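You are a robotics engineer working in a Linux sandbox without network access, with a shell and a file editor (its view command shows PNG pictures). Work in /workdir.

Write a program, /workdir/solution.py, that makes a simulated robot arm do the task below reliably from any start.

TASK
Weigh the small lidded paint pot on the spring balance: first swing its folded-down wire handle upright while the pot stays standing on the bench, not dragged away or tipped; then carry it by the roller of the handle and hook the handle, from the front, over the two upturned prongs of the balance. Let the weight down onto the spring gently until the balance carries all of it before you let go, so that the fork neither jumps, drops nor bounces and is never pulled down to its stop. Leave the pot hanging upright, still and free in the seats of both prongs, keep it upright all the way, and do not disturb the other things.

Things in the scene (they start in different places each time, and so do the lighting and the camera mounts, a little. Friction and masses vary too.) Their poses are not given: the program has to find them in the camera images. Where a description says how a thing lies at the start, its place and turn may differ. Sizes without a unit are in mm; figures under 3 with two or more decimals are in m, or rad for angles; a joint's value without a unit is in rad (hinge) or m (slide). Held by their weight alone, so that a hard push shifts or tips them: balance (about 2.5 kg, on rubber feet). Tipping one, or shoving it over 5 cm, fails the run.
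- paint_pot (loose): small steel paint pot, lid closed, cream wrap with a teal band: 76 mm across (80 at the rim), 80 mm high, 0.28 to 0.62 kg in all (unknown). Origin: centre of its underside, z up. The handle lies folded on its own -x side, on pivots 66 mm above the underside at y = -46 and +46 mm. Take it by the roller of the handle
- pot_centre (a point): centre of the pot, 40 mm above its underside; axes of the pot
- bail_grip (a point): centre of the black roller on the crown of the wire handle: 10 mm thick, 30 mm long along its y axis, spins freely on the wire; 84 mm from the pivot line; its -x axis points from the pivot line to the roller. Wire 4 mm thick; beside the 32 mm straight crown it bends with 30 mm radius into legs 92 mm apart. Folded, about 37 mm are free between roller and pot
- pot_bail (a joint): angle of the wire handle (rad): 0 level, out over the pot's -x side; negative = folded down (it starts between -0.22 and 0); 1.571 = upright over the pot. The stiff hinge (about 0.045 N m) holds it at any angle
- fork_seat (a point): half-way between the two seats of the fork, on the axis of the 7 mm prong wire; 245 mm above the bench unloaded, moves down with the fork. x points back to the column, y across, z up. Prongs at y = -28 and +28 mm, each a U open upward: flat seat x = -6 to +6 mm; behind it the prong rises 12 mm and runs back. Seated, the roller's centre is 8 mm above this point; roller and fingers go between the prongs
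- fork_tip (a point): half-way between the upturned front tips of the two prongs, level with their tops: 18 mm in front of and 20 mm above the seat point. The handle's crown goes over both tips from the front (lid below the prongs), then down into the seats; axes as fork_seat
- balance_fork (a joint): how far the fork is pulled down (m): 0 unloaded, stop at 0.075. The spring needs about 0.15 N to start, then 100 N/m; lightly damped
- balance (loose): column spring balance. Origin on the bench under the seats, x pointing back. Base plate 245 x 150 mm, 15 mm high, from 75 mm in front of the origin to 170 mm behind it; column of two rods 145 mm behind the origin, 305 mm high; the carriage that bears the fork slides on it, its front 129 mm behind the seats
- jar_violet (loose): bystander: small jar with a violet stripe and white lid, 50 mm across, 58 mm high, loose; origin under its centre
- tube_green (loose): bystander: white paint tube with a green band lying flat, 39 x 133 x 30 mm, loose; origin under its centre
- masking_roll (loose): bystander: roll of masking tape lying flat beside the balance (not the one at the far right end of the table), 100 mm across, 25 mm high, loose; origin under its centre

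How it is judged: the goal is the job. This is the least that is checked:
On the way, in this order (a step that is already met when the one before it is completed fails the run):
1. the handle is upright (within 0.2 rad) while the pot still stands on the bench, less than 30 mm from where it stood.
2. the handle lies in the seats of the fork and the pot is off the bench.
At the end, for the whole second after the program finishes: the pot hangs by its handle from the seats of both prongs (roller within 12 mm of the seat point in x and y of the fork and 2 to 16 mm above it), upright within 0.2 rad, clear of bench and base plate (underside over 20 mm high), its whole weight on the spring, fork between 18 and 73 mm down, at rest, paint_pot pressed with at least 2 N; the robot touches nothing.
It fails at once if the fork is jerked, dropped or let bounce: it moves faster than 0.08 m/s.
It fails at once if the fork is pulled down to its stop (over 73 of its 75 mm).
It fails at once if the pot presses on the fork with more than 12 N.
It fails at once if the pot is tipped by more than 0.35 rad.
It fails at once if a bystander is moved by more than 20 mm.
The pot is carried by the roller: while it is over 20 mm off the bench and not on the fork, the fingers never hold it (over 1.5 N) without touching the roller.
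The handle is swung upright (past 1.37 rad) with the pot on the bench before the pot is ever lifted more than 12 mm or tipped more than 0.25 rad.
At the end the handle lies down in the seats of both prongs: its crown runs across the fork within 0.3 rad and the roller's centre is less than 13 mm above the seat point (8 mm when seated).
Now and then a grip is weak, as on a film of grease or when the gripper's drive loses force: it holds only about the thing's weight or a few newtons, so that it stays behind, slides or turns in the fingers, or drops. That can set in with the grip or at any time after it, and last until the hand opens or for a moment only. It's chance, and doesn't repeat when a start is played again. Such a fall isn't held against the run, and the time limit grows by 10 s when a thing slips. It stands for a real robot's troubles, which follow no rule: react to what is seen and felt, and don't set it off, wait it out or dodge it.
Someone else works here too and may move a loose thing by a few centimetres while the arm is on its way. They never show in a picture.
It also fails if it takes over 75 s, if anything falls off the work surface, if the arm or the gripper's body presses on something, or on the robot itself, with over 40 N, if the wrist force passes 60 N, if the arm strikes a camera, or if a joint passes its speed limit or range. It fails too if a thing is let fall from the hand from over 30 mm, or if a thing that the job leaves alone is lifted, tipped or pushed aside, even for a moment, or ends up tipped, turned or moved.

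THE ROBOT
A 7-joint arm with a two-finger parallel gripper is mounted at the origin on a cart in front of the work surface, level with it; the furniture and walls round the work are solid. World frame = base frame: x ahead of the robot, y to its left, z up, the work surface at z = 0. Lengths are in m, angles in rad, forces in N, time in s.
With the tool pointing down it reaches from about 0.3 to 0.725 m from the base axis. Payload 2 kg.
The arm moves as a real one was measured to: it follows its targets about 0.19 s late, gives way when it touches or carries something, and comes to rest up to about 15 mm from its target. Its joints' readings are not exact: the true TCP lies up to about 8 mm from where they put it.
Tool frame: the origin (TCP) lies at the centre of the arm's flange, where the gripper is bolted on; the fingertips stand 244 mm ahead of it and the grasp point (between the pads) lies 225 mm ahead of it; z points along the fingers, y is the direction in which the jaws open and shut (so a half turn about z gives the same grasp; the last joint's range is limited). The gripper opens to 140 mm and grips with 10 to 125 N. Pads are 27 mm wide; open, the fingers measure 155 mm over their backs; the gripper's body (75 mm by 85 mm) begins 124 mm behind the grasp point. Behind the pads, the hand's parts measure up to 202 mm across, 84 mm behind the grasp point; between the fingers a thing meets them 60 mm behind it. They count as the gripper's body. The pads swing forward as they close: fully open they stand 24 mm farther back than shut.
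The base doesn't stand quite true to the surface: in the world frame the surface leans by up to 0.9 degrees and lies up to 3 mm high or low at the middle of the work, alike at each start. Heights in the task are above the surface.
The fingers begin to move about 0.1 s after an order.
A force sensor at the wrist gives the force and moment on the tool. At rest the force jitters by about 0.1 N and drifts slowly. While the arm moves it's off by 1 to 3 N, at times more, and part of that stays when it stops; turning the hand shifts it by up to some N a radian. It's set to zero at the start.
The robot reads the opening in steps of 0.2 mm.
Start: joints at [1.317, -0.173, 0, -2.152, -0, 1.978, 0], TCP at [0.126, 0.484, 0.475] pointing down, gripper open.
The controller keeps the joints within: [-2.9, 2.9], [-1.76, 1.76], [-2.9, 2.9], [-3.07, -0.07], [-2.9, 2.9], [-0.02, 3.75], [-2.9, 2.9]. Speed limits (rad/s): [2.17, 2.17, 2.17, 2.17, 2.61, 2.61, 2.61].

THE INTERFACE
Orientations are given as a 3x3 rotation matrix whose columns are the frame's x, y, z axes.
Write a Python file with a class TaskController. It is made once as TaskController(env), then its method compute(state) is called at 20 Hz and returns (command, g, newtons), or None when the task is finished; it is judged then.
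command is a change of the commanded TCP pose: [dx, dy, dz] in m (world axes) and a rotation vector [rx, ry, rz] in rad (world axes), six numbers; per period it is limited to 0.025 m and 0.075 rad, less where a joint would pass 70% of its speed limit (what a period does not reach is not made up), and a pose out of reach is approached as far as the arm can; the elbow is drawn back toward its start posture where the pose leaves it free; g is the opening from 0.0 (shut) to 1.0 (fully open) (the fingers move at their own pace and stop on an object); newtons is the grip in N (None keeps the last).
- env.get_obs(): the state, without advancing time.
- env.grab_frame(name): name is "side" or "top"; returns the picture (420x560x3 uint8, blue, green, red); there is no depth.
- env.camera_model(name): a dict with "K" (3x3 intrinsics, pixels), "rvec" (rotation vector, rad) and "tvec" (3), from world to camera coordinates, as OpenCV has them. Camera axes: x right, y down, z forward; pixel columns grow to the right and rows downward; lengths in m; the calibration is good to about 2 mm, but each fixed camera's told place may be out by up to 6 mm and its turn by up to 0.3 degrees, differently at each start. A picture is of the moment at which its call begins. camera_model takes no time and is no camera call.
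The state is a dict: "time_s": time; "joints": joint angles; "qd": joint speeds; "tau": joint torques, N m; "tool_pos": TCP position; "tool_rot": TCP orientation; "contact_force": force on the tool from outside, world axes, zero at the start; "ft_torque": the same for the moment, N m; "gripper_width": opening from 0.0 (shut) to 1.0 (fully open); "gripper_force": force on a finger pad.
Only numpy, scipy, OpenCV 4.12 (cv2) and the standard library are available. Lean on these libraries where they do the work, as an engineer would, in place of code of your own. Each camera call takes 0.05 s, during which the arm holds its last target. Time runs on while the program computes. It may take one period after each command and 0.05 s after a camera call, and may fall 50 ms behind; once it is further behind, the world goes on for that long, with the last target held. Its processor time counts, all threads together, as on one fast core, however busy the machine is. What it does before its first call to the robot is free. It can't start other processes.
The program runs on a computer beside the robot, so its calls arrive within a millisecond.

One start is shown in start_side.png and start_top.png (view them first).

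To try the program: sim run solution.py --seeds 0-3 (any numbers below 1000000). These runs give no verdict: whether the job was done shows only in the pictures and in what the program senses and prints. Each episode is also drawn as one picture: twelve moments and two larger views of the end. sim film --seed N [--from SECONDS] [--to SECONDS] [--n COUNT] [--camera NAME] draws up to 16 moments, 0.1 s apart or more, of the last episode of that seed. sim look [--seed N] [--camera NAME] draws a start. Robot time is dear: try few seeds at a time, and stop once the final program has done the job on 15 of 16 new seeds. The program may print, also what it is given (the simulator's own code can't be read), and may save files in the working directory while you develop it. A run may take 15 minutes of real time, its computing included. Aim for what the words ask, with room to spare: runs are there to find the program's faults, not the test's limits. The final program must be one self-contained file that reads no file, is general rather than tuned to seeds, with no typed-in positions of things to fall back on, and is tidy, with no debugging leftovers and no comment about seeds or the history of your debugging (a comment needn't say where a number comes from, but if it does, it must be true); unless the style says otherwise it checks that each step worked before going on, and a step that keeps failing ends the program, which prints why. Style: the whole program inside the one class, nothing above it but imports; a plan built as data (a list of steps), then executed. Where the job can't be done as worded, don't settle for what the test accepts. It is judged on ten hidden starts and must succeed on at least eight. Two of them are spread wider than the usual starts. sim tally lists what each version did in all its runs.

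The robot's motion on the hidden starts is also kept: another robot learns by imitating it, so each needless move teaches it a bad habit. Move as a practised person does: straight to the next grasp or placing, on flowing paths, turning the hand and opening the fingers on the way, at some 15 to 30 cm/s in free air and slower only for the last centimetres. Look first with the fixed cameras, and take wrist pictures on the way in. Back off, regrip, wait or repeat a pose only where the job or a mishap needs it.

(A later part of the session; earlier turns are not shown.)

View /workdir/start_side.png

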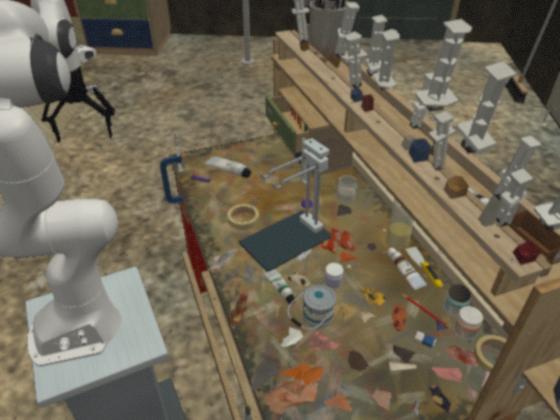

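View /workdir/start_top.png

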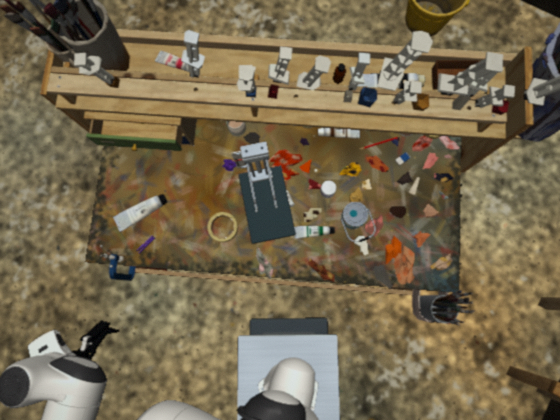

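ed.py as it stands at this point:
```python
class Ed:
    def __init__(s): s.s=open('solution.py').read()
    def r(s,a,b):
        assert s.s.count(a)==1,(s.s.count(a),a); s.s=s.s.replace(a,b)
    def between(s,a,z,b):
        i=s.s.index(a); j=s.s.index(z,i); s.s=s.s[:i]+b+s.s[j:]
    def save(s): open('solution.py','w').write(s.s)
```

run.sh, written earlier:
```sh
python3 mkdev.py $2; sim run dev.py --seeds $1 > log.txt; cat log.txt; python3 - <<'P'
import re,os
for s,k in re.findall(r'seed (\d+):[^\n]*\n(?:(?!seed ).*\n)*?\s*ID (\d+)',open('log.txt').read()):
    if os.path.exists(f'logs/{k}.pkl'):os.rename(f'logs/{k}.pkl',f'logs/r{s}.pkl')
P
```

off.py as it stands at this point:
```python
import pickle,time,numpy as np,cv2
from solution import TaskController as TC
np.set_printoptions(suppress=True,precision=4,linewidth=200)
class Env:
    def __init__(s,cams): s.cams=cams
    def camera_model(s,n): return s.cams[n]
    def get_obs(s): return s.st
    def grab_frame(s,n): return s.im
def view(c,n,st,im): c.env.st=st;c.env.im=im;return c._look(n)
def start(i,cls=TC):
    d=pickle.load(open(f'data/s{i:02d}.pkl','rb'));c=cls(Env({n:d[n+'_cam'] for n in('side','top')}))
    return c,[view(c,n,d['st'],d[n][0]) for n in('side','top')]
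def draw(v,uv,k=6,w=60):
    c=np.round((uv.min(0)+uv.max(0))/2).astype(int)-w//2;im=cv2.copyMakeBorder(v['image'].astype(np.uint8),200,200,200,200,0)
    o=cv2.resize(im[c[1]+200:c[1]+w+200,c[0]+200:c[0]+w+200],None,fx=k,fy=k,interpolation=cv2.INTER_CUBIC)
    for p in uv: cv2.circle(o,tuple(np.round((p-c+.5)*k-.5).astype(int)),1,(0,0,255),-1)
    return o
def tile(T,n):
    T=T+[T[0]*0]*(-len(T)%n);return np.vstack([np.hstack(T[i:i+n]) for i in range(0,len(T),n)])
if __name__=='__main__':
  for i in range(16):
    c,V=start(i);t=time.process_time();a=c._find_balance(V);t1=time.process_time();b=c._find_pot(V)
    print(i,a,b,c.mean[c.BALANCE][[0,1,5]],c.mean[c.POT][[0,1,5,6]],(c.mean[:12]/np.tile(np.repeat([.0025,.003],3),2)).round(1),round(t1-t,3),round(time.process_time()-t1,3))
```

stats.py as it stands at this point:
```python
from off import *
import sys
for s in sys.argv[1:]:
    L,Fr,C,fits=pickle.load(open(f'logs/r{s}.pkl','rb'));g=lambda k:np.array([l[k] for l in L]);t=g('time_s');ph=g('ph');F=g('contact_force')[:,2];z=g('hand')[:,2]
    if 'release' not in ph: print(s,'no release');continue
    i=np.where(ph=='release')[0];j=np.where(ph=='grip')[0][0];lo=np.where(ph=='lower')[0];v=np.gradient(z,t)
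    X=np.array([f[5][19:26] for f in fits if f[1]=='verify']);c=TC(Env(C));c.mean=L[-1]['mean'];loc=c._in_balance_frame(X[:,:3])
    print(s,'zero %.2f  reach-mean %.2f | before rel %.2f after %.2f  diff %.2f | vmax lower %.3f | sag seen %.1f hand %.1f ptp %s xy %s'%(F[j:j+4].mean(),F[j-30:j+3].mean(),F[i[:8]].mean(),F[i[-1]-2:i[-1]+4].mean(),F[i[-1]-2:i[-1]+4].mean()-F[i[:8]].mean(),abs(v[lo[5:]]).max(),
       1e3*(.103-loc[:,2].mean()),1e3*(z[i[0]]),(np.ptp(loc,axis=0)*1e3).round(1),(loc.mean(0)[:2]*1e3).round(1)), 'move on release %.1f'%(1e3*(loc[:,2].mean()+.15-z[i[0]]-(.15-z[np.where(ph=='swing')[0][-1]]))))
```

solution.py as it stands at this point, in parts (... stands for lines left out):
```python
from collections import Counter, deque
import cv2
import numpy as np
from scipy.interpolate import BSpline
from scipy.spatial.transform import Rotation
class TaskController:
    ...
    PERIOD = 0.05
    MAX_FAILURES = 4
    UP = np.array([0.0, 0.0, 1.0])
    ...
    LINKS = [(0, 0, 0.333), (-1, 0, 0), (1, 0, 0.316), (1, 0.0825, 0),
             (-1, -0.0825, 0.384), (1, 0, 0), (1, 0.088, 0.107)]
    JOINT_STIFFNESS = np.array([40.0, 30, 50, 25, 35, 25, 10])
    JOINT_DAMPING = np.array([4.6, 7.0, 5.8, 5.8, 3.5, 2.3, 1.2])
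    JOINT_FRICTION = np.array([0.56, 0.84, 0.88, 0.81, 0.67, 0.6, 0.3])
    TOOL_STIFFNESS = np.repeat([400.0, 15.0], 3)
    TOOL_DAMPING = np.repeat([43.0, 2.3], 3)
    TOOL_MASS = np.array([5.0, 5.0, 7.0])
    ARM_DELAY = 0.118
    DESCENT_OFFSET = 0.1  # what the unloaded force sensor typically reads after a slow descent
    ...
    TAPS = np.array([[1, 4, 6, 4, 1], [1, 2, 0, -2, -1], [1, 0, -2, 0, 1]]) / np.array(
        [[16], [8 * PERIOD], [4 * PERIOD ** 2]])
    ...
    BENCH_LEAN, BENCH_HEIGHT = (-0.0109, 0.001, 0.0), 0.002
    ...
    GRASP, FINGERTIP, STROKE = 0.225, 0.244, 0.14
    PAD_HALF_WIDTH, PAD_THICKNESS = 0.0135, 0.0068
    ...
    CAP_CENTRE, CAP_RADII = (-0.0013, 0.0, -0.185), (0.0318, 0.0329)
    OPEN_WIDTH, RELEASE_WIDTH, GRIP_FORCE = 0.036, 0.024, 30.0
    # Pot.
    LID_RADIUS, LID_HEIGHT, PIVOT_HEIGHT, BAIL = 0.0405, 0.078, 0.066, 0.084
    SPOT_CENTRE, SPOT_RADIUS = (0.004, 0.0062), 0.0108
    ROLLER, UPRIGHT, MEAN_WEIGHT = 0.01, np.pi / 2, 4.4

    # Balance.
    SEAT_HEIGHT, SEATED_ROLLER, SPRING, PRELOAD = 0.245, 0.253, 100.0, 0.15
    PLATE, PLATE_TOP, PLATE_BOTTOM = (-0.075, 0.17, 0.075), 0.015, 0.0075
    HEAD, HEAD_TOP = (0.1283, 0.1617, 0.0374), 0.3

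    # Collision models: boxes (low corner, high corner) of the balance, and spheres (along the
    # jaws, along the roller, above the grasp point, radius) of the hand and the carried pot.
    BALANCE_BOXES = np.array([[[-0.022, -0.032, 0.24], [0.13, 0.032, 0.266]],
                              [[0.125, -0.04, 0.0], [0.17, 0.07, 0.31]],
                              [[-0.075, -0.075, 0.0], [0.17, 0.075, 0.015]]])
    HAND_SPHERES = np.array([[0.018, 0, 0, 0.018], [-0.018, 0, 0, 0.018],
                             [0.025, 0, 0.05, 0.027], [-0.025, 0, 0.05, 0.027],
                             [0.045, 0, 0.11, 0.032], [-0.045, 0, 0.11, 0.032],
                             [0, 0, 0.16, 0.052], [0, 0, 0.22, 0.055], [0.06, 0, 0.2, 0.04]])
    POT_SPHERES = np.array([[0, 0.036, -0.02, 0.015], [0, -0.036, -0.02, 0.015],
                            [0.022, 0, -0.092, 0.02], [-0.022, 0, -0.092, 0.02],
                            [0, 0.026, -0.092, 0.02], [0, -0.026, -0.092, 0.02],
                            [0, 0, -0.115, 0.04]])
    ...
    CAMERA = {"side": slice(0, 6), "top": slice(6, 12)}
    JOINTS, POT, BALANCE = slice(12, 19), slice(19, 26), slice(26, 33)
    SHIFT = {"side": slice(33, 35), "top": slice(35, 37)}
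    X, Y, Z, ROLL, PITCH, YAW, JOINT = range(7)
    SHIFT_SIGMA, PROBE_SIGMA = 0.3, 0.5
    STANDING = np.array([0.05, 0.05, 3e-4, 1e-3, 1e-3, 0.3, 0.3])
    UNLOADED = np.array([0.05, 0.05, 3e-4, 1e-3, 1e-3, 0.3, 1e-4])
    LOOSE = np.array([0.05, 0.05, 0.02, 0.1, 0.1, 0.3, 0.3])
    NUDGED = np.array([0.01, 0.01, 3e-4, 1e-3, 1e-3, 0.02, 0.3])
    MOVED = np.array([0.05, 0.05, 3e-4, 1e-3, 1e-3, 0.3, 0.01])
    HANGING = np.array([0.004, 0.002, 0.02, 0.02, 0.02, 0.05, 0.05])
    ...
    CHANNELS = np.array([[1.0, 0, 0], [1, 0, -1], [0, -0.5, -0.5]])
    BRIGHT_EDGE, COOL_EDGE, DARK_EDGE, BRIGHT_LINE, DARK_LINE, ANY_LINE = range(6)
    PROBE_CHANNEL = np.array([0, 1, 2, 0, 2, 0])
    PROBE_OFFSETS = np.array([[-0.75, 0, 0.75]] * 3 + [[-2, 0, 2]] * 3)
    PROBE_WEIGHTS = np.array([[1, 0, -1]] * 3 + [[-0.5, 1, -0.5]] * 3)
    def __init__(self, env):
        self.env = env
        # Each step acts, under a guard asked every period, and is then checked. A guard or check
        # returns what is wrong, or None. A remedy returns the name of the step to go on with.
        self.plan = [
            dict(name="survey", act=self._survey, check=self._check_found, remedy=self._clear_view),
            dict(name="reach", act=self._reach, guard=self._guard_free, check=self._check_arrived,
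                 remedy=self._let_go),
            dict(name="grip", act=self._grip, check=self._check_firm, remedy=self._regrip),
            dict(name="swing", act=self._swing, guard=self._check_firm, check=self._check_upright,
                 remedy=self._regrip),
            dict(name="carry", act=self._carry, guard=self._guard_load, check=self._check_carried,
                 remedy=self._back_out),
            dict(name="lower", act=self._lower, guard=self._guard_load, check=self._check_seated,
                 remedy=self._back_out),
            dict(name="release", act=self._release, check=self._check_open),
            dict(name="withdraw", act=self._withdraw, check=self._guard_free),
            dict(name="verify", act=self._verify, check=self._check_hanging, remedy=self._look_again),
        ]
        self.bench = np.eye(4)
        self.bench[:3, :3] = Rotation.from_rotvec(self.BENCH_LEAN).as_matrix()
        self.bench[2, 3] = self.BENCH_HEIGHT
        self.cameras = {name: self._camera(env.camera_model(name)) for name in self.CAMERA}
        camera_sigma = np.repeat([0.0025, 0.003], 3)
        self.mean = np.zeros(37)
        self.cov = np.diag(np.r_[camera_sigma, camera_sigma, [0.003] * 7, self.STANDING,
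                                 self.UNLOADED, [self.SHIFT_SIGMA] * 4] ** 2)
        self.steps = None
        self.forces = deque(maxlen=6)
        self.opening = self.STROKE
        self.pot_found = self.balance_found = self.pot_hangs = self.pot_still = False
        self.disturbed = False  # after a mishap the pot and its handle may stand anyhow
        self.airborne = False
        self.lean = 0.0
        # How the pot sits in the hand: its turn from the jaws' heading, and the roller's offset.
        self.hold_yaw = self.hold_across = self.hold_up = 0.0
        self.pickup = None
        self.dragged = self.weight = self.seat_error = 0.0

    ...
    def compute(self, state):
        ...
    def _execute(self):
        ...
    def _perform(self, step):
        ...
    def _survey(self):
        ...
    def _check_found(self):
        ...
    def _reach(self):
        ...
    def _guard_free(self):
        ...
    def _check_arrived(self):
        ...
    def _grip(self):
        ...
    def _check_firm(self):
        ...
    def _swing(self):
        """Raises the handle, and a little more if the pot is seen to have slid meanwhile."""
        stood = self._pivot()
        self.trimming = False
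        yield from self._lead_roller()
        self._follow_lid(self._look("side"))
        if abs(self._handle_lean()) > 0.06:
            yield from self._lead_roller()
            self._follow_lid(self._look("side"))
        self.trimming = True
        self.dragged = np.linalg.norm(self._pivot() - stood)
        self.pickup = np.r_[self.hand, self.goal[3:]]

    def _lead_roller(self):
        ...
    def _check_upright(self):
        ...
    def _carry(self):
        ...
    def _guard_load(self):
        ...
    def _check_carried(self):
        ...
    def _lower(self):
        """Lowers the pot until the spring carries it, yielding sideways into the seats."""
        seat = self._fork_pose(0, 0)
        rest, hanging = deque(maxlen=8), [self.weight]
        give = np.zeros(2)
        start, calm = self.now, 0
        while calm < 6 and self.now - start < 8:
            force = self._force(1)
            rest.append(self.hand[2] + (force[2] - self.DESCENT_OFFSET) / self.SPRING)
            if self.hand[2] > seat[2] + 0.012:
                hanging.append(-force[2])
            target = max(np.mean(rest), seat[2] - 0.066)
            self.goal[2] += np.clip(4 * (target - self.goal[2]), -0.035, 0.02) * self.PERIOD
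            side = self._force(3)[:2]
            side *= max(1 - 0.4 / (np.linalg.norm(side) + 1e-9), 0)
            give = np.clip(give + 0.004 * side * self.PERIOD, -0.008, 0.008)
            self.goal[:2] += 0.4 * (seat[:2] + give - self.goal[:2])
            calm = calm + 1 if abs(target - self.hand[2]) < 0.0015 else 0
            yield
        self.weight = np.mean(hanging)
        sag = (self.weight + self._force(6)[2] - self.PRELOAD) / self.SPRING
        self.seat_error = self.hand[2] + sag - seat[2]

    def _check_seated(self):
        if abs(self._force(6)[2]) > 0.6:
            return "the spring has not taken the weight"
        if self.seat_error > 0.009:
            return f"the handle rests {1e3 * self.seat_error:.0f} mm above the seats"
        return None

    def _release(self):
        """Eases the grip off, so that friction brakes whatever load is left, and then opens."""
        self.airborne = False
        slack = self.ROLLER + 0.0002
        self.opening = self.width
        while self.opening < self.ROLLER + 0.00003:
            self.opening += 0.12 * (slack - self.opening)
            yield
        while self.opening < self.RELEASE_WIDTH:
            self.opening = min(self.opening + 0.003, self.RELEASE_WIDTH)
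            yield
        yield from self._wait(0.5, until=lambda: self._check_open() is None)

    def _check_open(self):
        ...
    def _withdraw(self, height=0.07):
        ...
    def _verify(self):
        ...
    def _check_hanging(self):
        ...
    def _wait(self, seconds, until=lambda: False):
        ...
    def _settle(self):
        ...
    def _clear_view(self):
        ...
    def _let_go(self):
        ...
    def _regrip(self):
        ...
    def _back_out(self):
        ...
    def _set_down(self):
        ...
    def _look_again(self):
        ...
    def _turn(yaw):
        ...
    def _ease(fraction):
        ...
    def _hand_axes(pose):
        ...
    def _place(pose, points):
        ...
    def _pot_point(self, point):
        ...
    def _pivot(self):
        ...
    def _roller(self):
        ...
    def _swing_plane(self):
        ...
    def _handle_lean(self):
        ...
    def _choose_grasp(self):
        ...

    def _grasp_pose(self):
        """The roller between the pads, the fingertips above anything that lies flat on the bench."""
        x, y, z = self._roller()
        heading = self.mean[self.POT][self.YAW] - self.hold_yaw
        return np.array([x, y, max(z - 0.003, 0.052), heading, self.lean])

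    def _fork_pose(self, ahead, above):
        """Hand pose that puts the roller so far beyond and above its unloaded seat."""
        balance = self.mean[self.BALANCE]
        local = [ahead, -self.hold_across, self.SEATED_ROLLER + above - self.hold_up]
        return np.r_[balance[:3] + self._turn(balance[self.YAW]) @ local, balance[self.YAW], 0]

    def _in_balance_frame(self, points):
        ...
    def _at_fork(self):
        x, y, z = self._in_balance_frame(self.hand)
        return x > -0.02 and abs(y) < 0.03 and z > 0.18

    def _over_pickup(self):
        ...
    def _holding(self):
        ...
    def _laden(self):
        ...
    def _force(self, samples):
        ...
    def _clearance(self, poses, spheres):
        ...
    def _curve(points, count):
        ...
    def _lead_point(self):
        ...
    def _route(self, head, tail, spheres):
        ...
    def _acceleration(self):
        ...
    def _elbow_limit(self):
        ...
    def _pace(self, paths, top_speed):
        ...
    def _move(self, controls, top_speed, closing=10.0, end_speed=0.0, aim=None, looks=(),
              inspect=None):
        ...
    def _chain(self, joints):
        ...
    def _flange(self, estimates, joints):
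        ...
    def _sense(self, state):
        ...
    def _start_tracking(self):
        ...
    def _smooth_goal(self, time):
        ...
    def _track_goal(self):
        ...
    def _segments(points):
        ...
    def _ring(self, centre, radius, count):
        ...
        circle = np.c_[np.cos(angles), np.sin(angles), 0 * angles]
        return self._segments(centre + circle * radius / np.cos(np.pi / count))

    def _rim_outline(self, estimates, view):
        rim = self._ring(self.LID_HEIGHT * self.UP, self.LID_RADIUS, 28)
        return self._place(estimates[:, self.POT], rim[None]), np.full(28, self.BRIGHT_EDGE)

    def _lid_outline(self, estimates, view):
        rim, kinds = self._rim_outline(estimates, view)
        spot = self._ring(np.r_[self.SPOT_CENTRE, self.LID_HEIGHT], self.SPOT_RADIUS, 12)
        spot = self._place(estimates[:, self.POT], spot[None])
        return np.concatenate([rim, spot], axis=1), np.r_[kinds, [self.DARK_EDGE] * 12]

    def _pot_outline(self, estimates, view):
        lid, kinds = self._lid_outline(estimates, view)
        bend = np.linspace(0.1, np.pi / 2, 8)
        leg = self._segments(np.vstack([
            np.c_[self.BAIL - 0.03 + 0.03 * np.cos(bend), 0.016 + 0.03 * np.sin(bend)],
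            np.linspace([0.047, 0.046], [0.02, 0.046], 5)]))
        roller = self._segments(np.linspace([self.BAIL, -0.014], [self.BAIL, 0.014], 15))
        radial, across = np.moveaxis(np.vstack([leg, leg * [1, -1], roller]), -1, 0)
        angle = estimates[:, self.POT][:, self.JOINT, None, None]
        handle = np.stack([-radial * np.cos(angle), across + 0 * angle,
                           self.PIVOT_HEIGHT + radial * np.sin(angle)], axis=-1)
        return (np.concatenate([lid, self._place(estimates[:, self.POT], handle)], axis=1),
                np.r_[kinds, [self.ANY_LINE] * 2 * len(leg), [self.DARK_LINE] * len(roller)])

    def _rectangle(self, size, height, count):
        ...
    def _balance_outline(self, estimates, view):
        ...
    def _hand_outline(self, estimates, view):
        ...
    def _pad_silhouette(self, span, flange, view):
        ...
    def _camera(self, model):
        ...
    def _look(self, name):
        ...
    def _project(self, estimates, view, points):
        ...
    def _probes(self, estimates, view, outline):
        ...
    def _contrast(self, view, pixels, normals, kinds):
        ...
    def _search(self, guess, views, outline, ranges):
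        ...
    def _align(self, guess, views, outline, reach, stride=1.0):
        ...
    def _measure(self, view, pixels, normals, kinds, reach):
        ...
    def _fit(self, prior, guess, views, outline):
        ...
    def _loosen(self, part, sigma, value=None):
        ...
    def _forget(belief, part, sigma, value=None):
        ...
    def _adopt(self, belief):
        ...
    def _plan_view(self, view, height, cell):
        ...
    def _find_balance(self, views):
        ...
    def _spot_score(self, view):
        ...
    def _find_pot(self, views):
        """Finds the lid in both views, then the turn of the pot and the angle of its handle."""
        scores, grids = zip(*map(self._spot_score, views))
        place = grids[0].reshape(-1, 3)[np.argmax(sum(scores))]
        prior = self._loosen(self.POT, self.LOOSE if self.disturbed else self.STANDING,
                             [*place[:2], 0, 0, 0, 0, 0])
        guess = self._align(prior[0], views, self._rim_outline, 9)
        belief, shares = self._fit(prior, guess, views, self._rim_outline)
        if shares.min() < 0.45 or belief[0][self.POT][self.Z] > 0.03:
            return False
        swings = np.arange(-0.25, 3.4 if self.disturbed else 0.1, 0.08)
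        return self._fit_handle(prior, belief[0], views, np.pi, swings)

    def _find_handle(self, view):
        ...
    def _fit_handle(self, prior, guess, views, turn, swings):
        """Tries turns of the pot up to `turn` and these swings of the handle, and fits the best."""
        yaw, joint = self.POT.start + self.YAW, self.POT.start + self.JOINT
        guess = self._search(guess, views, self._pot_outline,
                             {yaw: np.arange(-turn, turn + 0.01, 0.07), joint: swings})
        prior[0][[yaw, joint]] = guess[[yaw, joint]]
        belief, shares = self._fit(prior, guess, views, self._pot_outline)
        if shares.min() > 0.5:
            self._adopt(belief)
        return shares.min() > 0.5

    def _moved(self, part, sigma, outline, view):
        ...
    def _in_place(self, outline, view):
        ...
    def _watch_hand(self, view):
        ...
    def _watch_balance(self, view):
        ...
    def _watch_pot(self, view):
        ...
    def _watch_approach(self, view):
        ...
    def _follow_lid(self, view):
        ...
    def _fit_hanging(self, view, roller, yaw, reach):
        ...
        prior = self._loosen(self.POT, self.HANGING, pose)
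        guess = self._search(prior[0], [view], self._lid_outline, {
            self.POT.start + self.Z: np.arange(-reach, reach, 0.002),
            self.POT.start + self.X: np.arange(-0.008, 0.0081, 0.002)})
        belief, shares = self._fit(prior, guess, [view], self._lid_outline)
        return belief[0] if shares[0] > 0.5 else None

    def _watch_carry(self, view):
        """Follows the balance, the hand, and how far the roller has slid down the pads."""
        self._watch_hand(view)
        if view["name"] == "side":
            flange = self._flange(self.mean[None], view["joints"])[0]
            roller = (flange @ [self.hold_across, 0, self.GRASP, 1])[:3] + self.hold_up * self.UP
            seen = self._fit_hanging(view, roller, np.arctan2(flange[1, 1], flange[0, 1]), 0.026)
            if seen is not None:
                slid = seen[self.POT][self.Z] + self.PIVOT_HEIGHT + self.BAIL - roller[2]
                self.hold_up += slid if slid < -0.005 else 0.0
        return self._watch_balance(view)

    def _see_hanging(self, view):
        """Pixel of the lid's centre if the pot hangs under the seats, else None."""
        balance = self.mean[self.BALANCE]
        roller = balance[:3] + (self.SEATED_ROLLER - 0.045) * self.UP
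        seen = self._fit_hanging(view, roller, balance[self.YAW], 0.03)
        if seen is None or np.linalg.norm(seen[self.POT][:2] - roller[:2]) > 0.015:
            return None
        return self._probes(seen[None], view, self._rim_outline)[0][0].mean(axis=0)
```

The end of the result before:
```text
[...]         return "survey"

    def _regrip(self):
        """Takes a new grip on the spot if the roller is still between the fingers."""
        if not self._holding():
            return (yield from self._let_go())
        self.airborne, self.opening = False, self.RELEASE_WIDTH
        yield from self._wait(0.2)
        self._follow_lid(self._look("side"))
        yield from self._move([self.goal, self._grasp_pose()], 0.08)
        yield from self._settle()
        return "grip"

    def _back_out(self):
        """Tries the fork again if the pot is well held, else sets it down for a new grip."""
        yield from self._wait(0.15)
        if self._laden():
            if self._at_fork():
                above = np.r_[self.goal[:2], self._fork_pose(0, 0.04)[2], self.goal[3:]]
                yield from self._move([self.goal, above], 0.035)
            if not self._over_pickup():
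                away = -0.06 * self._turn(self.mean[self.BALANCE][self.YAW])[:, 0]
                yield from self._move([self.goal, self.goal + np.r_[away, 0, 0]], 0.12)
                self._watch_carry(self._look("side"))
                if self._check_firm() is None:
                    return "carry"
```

```bash
cd /workdir; python3 - <<'E'
from ed import Ed
e=Ed()
e.between("        self.weight = np.mean(hanging)\n","    def _release",'''        # Where the handle met the fork follows from the rise in force, whatever the sensor's zero.
        self.weight, self.balanced = np.mean(hanging), calm >= 6
        sag = (self.weight + self._force(6)[2] - self.PRELOAD) / self.SPRING
        self.seat_error = self.hand[2] + sag - seat[2]
        if self.seat_error > self.SEAT_TOLERANCE:
            self.seat_error += self._watch_slide(self._look("side"))

    def _check_seated(self):
        if not self.balanced:
            return "the load on the spring does not settle"
        if not -1.5 * self.SEAT_TOLERANCE < self.seat_error < self.SEAT_TOLERANCE:
            return f"the handle came to bear {1e3 * self.seat_error:.0f} mm off the seats' height"
        return None

''')
e.r("= self.pot_still = False\n        self.disturbed","= self.pot_still = False\n        self.balanced = False\n        self.disturbed")
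e.r("    PLATE, PLATE_TOP,","    SEAT_TOLERANCE, DEEPEST = 0.009, 0.066\n    PLATE, PLATE_TOP,")
e.r("seat[2] - 0.066)","seat[2] - self.DEEPEST)")
e.r("and z > 0.18","and z > 0.17")
e.between("    def _watch_carry(self, view):","    def _see_hanging",'''    def _watch_slide(self, view):
        """Notes, and returns, how far the roller has clearly slid down the pads (negative)."""
        flange = self._flange(self.mean[None], view["joints"])[0]
        roller = (flange @ [self.hold_across, 0, self.GRASP, 1])[:3] + self.hold_up * self.UP
        seen = self._fit_hanging(view, roller, np.arctan2(flange[1, 1], flange[0, 1]), 0.026)
        if seen is None:
            return 0.0
        slid = seen[self.POT][self.Z] + self.PIVOT_HEIGHT + self.BAIL - roller[2]
        slid = slid if slid < -0.006 else 0.0
        self.hold_up += slid
        return slid

    def _watch_carry(self, view):
        self._watch_hand(view)
        if view["name"] == "side":
            self._watch_slide(view)
        return self._watch_balance(view)

''')
e.r('''        guess = self._align(prior[0], views, self._rim_outline, 9)
        belief, shares = self._fit(prior, guess, views, self._rim_outline)
''','''        # On the bare bench the top view places the lid, even if the balance hides it from the side.
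        needed = views if self.disturbed else views[-1:]
        guess = self._align(prior[0], needed, self._rim_outline, 9)
        belief, shares = self._fit(prior, guess, needed, self._rim_outline)
''')
e.r('''        belief, shares = self._fit(prior, guess, views, self._pot_outline)
        if shares.min() > 0.5:
            self._adopt(belief)
        return shares.min() > 0.5
''','''        belief, shares = self._fit(prior, guess, views, self._pot_outline)
        if shares.max() > 0.5:
            self._adopt(belief)
        return shares.max() > 0.5
''')
e.r("Finds the lid in both views, then","Finds the lid, then")
e.between("        room = {}\n","    def _fork_pose",'''        room = {}
        for lean in (0.0, 0.3, 0.55):
            pose = np.r_[self._grasp_pose()[:4], lean]
            raised = np.r_[self._pivot() + self.BAIL * self.UP, pose[3:]]
            room[lean] = min(self._clearance(np.array([pose, raised]), self.HAND_SPHERES).min(), 0.005)
        self.lean = max(room, key=room.get)

    def _grasp_pose(self):
        """The roller between the pads, the fingertips above anything that lies flat on the bench."""
        x, y, z = self._roller()
        heading = self.mean[self.POT][self.YAW] - self.hold_yaw
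        return np.array([x, y, max(z - 0.003, 0.052), heading, self.lean])

''')
e.r("        self._follow_lid","        self._follow_lid") if 0 else None
e.r("        x, y, z = self._roller()\n","        x, y, z = self._roller()\n")
e.save()
E
cat > stress.py <<'E'
from off import *
from multiprocessing import Pool
def one(i):
    d=pickle.load(open(f'data/s{i:02d}.pkl','rb'));r=np.random.default_rng(i);o=[]
    for k in range(9):
        c=TC(Env({n:d[n+'_cam'] for n in('side','top')}));g=r.uniform(.55,1.35)*r.uniform(.87,1.13,3) if 0<k<8 else 1
        I={n:np.clip(d[n][k%2]*g+r.normal(0,2*(k>0),(420,560,3)),0,255).astype(np.uint8) for n in('side','top')}
        if k==8: cv2.circle(I['side'],tuple(int(x) for x in lid),22,(110,110,110),-1)
        V=[view(c,n,d['st'],I[n]) for n in I];ok=c._find_balance(V) and c._find_pot(V);x=np.r_[c._roller(),c.mean[26:28],c.mean[24]*.05,c.mean[31]*.05]
        if k==0:x0=x;lid=c._probes(c.mean[None],V[0],c._rim_outline)[0][0].mean(0)
        o.append((i,k,ok,abs(x-x0).max(),g))
    return o
with Pool(4) as P:O=sum(P.map(one,range(16)),[])
print(len(O),np.percentile([o[3] for o in O],[50,90,99]))
for o in O:
    if not o[2] or o[3]>.003:print(o)
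E
OMP_NUM_THREADS=1 python3 stress.py
python3 - <<'E'
from off import *
# how large does the slide estimate get when nothing slid?
for s in (0,1,14,22,23,25):
    L,Fr,C,fits=pickle.load(open(f'logs/r{s}.pkl','rb'));c=TC(Env(C));o=[];z=[l['hand'][2] for l in L if l['ph']=='swing'][-1]
    for k,ph,ol,ns,sh,x in fits:
        if ph=='carry' and ol=='_lid_outline' and sh[0]>.5:
            h=(c._flange(x[None],Fr[k][2]['joints'])[0]@[0,0,.225,1])[:3];o.append(np.r_[x[21]+.15-h[2]-(.15-z),x[22:24]])
    print(s,(np.array(o)[:,0]*1e3).round(1))
E
```

```text
144 [0.0004 0.001  0.5128]
(2, 5, np.False_, np.float64(0.5128116004076185), array([0.6287, 0.6446, 0.5121]))
(2, 6, np.False_, np.float64(0.5128116004076185), array([1.1556, 0.9992, 0.9134]))
(11, 2, np.False_, np.float64(0.5949792437090461), array([0.9044, 0.8856, 0.7147]))
0 [1.9 2.5 1.4 2.4]
1 [-1.3 -2.2 -0.3 -0.3]
14 [-0.9 -1.5  0.3 -0.3]
22 [ 1.4 -1.4  1.4  0.9]
23 [0.5 2.5 2.3 1.9 1.9]
25 [2.8 3.  0.2 1.5]
```

```bash
cd /workdir; python3 - <<'E'
from ed import Ed
e=Ed()
e.r('''        return grid, np.clip((0.11 - (red - blue) / total) / 0.07, 0, 1), (green - red) / total
''','''        warmth = (red - blue) / total
        grey = np.clip((np.median(warmth[::4, ::4]) - 0.06 - warmth) / 0.07, 0, 1)
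        return grid, grey, (green - red) / total
''')
e.r('"""The picture laid flat on a level plane in the arm\'s reach: grid, greyness, tealness."""','''"""The picture laid flat on a level plane within the arm's reach.

        Returns the grid of places, their greyness against the brown bench, and their tealness.
        """''')
e.save()
E
OMP_NUM_THREADS=1 python3 stress.py; awk 'length>100{print FILENAME":"FNR": "length": "$0}' solution.py
```

```text
144 [0.0004 0.0009 0.0019]
solution.py:111: 102:             dict(name="verify", act=self._verify, check=self._check_hanging, remedy=self._look_again),
solution.py:228: 101:         yield from self._wait(0.5, until=lambda: self.state["gripper_force"] > 0.8 * self.GRIP_FORCE)
solution.py:261: 103:             radius = np.clip(radius + 0.004 * push * self.PERIOD, self.BAIL - 0.012, self.BAIL + 0.012)
solution.py:263: 104:             self.mean[self.POT][self.JOINT] = self.UPRIGHT + self._handle_lean() * np.cos(self.hold_yaw)
solution.py:506: 103:             room[lean] = min(self._clearance(np.array([pose, raised]), self.HAND_SPHERES).min(), 0.005)
solution.py:510: 101:         """The roller between the pads, the fingertips above anything that lies flat on the bench."""
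solution.py:584: 102:         """Speed that gives a swung-out elbow time to come back before the shoulder turns singular."""
solution.py:588: 104:         """Length of each stride of paths (..., n, 5), turns included, and the speed its bend allows."""
solution.py:591: 101:         bends = np.linalg.norm(np.gradient(strides / lengths[..., None], axis=-2), axis=-1) / lengths
solution.py:789: 101:         placed = local.reshape(-1, 3) @ flange[:, :3, :3].transpose(0, 2, 1) + flange[:, None, :3, 3]
solution.py:867: 101:         profile = self._contrast(view, pixels + normals * steps[:, None, None], normals[None], kinds)
solution.py:895: 101:                 weights = trust / (1 + (residuals / (0.4 * reach)) ** 2) ** 2 / self.PROBE_SIGMA ** 2
solution.py:901: 102:         shares = np.array([part.mean() for part in np.split(trust * (abs(residuals) < 0.7), borders)])
solution.py:1005: 101:         """If the outline is now found some way off: (prior, belief) for the new place, else None."""
solution.py:1039: 101:         moved = view["name"] == "side" and self._moved(self.POT, self.MOVED, self._rim_outline, view)
solution.py:1057: 101:         """Fits the lid of a pot that hangs from about this roller place; None if it is not there."""
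```

```bash
cd /workdir; python3 - <<'E'
from ed import Ed
e=Ed()
e.r("check=self._check_hanging, remedy=","check=self._check_hanging,\n                 remedy=")
e.r('''        yield from self._wait(0.5, until=lambda: self.state["gripper_force"] > 0.8 * self.GRIP_FORCE)''','''        firm = 0.8 * self.GRIP_FORCE
        yield from self._wait(0.5, until=lambda: self.state["gripper_force"] > firm)''')
e.r("        first, radius = self._handle_lean(), self.BAIL\n        centre = self.hand - radius *","        first, give = self._handle_lean(), 0.0\n        centre = self.hand - self.BAIL *")
e.r("radius = np.clip(radius + 0.004 * push * self.PERIOD, self.BAIL - 0.012, self.BAIL + 0.012)","give = np.clip(give + self.YIELD * push * self.PERIOD, -0.012, 0.012)")
e.r("centre + radius * radial + lag","centre + (self.BAIL + give) * radial + lag")
e.r("give + 0.004 * side","give + self.YIELD * side")
e.r("    ARM_DELAY = 0.118\n","    ARM_DELAY = 0.118\n    YIELD = 0.004  # speed per newton at which the hand gives way in contact\n")
e.r("            self.mean[self.POT][self.JOINT] = self.UPRIGHT + self._handle_lean() * np.cos(self.hold_yaw)","            lean = self._handle_lean() * np.cos(self.hold_yaw)\n            self.mean[self.POT][self.JOINT] = self.UPRIGHT + lean")
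e.r("            room[lean] = min(self._clearance(np.array([pose, raised]), self.HAND_SPHERES).min(), 0.005)","            clearance = self._clearance(np.array([pose, raised]), self.HAND_SPHERES)\n            room[lean] = min(*clearance, 0.005)")
e.r("above anything that lies flat on","above anything lying flat on")
e.r("Speed that gives a swung-out elbow time to come back before the shoulder turns singular.","Speed that lets a swung-out elbow come back before the shoulder turns singular.")
e.r("Length of each stride of paths (..., n, 5), turns included, and the speed its bend allows.","Stride lengths of paths (..., n, 5), turns included, and the speeds the bends allow.")
e.r("        bends = np.linalg.norm(np.gradient(strides / lengths[..., None], axis=-2), axis=-1) / lengths","        directions = strides / lengths[..., None]\n        bends = np.linalg.norm(np.gradient(directions, axis=-2), axis=-1) / lengths")
e.r(".transpose(0, 2, 1) + flange[:, None, :3, 3]",".transpose(0, 2, 1)\n        placed += flange[:, None, :3, 3]")
e.r("        profile = self._contrast(view, pixels + normals * steps[:, None, None], normals[None], kinds)","        across = pixels + normals * steps[:, None, None]\n        profile = self._contrast(view, across, normals[None], kinds)")
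e.r("weights = trust / (1 + (residuals / (0.4 * reach)) ** 2) ** 2 / self.PROBE_SIGMA ** 2","weights = trust / (self.PROBE_SIGMA * (1 + (residuals / (0.4 * reach)) ** 2)) ** 2")
e.r("        shares = np.array([part.mean() for part in np.split(trust * (abs(residuals) < 0.7), borders)])","        agreeing = trust * (abs(residuals) < 0.7)\n        shares = np.array([part.mean() for part in np.split(agreeing, borders)])")
e.r("If the outline is now found some way off: (prior, belief) for the new place, else None.","(prior, belief) for the new place if the outline is found some way off, else None.")
e.r('''self._moved(self.POT, self.MOVED, self._rim_outline, view)''','''self._moved(
            self.POT, self.MOVED, self._rim_outline, view)''')
e.r("Fits the lid of a pot that hangs from about this roller place; None if it is not there.","Fits the lid of a pot whose roller is about at this place; None if it is not there.")
e.r("    STANDING = np.array","    # Uncertainty of a thing's pose before a look, by its situation.\n    STANDING = np.array")
e.save()
E
awk 'length>100' solution.py; md5sum solution.py; sh run.sh 100-107 | grep -v -e drawn -e ID -e printed -e 'reach $' -e 'release $' -e 'withdraw $' -e verify\ \\[; python3 stats.py $(seq 100 107)
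```

```text
8f4e84b92942503972353703df4d09d9  solution.py
seed 100: ran (16.17 s, 0.07 s of it while the program computed)
  peaks (forces smoothed over 0.04 s; joint_speed as a share of its limit): {'wrist_N': 5.19, 'joint_speed': 0.39}
     0.2 survey (array([ 0.5301,  0.1517, -0.    ,  0.    , -0.    , -0.7223, -0.1727]), array([ 0.4737, -0.168 ,  0.2042]))
     3.6 grip [-0.0012 -0.0004  0.     -0.    ]
     5.8 swing ('drag 0.0023', 'up -0.0016 lean -0.016')
     9.5 carry W 4.31 hold -0.0016
     12.4 lower ('W 3.99 seat 0.0002', array([0.0002, 0.0008, 0.2152]), array([ 0.4257, -0.3791,  0.1158]))
    14.9 s: the pot hangs on the balance
seed 101: ran (20.02 s, 0.07 s of it while the program computed)
  peaks (forces smoothed over 0.04 s; joint_speed as a share of its limit): {'wrist_N': 4.56, 'joint_speed': 0.28}
     0.2 survey (array([ 0.4861, -0.14  , -0.    , -0.    , -0.    , -0.1784, -0.1658]), array([ 0.5137,  0.1582, -0.0688]))
     4.4 grip [ 0.0006  0.0009  0.     -0.    ]
     6.7 swing ('drag 0.0000', 'up -0.0056 lean 0.017')
     10.0 carry W 2.28 hold -0.0056
     12.3 lower ('W 2.83 seat -0.0030', array([-0.0003, -0.0014,  0.2296]), array([ 0.0123, -0.2716, -0.0798]))
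    14.6 s: verify failed: the pot is not seen hanging in the seats
     14.8 survey (array([ 0.4894, -0.1397, -0.    , -0.    , -0.    , -0.1795,  1.5843]), array([ 0.5173,  0.1585, -0.0694]))
    14.8 s: survey failed: no standing pot is to be seen
     17.0 survey (array([ 0.4894, -0.1397, -0.    , -0.    , -0.    , -0.1795,  1.5843]), array([ 0.5173,  0.1585, -0.0694]))
    17.0 s: survey failed: no standing pot is to be seen
     18.3 survey (array([ 0.4894, -0.1397, -0.    , -0.    , -0.    , -0.1795,  1.5843]), array([ 0.5173,  0.1585, -0.0694]))
    18.3 s: survey failed: no standing pot is to be seen
     18.7 survey (array([ 0.4894, -0.1397, -0.    , -0.    , -0.    , -0.1795,  1.5843]), array([ 0.5173,  0.1585, -0.0694]))
    18.7 s: survey failed: no standing pot is to be seen
    Giving up: survey keeps failing: no standing pot is to be seen
seed 102: ran (16.42 s, 0.07 s of it while the program computed)
  peaks (forces smoothed over 0.04 s; joint_speed as a share of its limit): {'wrist_N': 6.17, 'joint_speed': 0.3}
     0.2 survey (array([ 0.576 ,  0.1259, -0.0001,  0.    ,  0.    , -0.5562, -0.1636]), array([ 0.4686, -0.1784,  0.0311]))
     3.8 grip [-0.0011  0.0001  0.     -0.    ]
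     6.0 swing ('drag 0.0018', 'up -0.0006 lean 0.003')
     9.7 carry W 4.82 hold -0.0006
     12.7 lower ('W 4.63 seat -0.0026', array([0.0002, 0.0007, 0.2063]), array([ 0.3941, -0.4722, -0.0158]))
    15.1 s: the pot hangs on the balance
seed 103: ran (17.17 s, 0.07 s of it while the program computed)
  peaks (forces smoothed over 0.04 s; joint_speed as a share of its limit): {'wrist_N': 7.13, 'joint_speed': 0.31}
     0.2 survey (array([ 0.4809, -0.2316, -0.0001,  0.    , -0.    ,  0.0801, -0.1267]), array([0.5569, 0.0917, 0.0788]))
     4.9 grip [ 0.0008  0.0037  0.     -0.    ]
     7.1 swing ('drag 0.0013', 'up 0.0030 lean 0.018')
     10.5 carry W 5.53 hold 0.0030
     13.4 lower ('W 5.65 seat 0.0025', array([-0.0001, -0.0011,  0.1963]), array([ 0.2475, -0.1952,  0.1235]))
    15.9 s: the pot hangs on the balance
seed 104: ran (15.82 s, 0.07 s of it while the program computed)
  peaks (forces smoothed over 0.04 s; joint_speed as a share of its limit): {'wrist_N': 6.59, 'joint_speed': 0.28}
     0.2 survey (array([ 0.5313,  0.1534, -0.    , -0.    , -0.    , -0.3389, -0.0261]), array([ 0.5264, -0.2441, -0.0417]))
     3.6 grip [-0.0005  0.0032  0.     -0.    ]
     5.7 swing ('drag 0.0018', 'up 0.0018 lean 0.013')
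     9.4 carry W 4.61 hold 0.0018
     12.1 lower ('W 4.97 seat -0.0002', array([0.0001, 0.0005, 0.2027]), array([ 0.2298, -0.0722,  0.0188]))
    14.5 s: the pot hangs on the balance
seed 105: ran (16.77 s, 0.07 s of it while the program computed)
  peaks (forces smoothed over 0.04 s; joint_speed as a share of its limit): {'wrist_N': 6.98, 'joint_speed': 0.3}
     0.2 survey (array([ 0.5332,  0.1879, -0.    ,  0.0001, -0.    ,  0.0571, -0.1512]), array([ 0.5048, -0.2768,  0.016 ]))
     3.6 grip [-0.0004  0.0016  0.     -0.    ]
     5.8 swing ('drag 0.0019', 'up 0.0004 lean 0.023')
     9.9 carry W 5.42 hold 0.0004
     13.0 lower ('W 5.25 seat -0.0015', array([-0.0001,  0.0003,  0.199 ]), array([ 0.2929, -0.6902,  0.1012]))
    15.5 s: the pot hangs on the balance
seed 106: ran (16.87 s, 0.07 s of it while the program computed)
  peaks (forces smoothed over 0.04 s; joint_speed as a share of its limit): {'wrist_N': 5.42, 'joint_speed': 0.28}
     0.2 survey (array([ 0.4787, -0.3115, -0.    ,  0.    , -0.    , -0.2937, -0.2095]), array([ 0.5535, -0.0109, -0.157 ]))
     5.1 grip [ 0.0001 -0.0025  0.     -0.    ]
     7.4 swing ('drag 0.0006', 'up -0.0036 lean 0.014')
     10.8 carry W 3.91 hold -0.0036
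     13.1 lower ('W 3.91 seat 0.0004', array([-0.0002, -0.0005,  0.2193]), array([-0.1142, -0.1543,  0.004 ]))
    15.6 s: the pot hangs on the balance
seed 107: ran (15.72 s, 0.07 s of it while the program computed)
  peaks (forces smoothed over 0.04 s; joint_speed as a share of its limit): {'wrist_N': 5.8, 'joint_speed': 0.3}
     0.2 survey (array([ 0.459 ,  0.1958, -0.    , -0.    , -0.    ,  0.1577, -0.039 ]), array([ 0.49  , -0.2309,  0.2476]))
     3.4 grip [ 0.0002  0.0031  0.     -0.    ]
     5.6 swing ('drag 0.0017', 'up 0.0024 lean 0.020')
     9.5 carry W 4.52 hold 0.0024
     12.0 lower ('W 4.49 seat 0.0006', array([ 0.0004, -0.0005,  0.2077]), array([ 0.3206, -0.1741,  0.0082]))
    14.4 s: the pot hangs on the balance
8 run
100 zero -0.03  reach-mean 0.16 | before rel 0.17 after 0.17  diff 0.00 | vmax lower 0.038 | sag seen 39.9 hand 215.2 ptp [0.1 0.1 0.3] xy [ 1.6 -0.7] move on release -0.5
101 zero -0.25  reach-mean 0.04 | before rel -0.09 after 0.18  diff 0.26 | vmax lower 0.038 | sag seen 57.5 hand 229.6 ptp [3.2 0.1 0.9] xy [ 3.1 -0.2] move on release -28.7
102 zero -0.13  reach-mean 0.06 | before rel 0.13 after 0.13  diff -0.00 | vmax lower 0.036 | sag seen 47.5 hand 206.3 ptp [0.2 0.1 0.5] xy [ 1.8 -0.2] move on release -0.4
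103 zero -0.20  reach-mean -0.05 | before rel 0.14 after 0.02  diff -0.12 | vmax lower 0.037 | sag seen 55.4 hand 196.3 ptp [0.2 0.1 0.3] xy [ 0.2 -0.1] move on release -1.8
104 zero -0.00  reach-mean -0.02 | before rel 0.05 after 0.11  diff 0.06 | vmax lower 0.039 | sag seen 51.1 hand 202.7 ptp [0.3 0.1 0.8] xy [0.7 0.2] move on release -2.6
105 zero -0.08  reach-mean 0.05 | before rel 0.04 after 0.08  diff 0.05 | vmax lower 0.038 | sag seen 54.5 hand 199.0 ptp [0.2 0.1 0.7] xy [ 1.  -0.2] move on release -0.9
106 zero 0.06  reach-mean -0.00 | before rel 0.12 after 0.19  diff 0.07 | vmax lower 0.037 | sag seen 41.4 hand 219.3 ptp [0.3 0.2 0.5] xy [-0.2  0.1] move on release -4.2
107 zero 0.04  reach-mean 0.05 | before rel 0.13 after 0.20  diff 0.06 | vmax lower 0.039 | sag seen 44.0 hand 207.7 ptp [0.2 0.1 0.5] xy [ 1.2 -0.6] move on release -1.2
```

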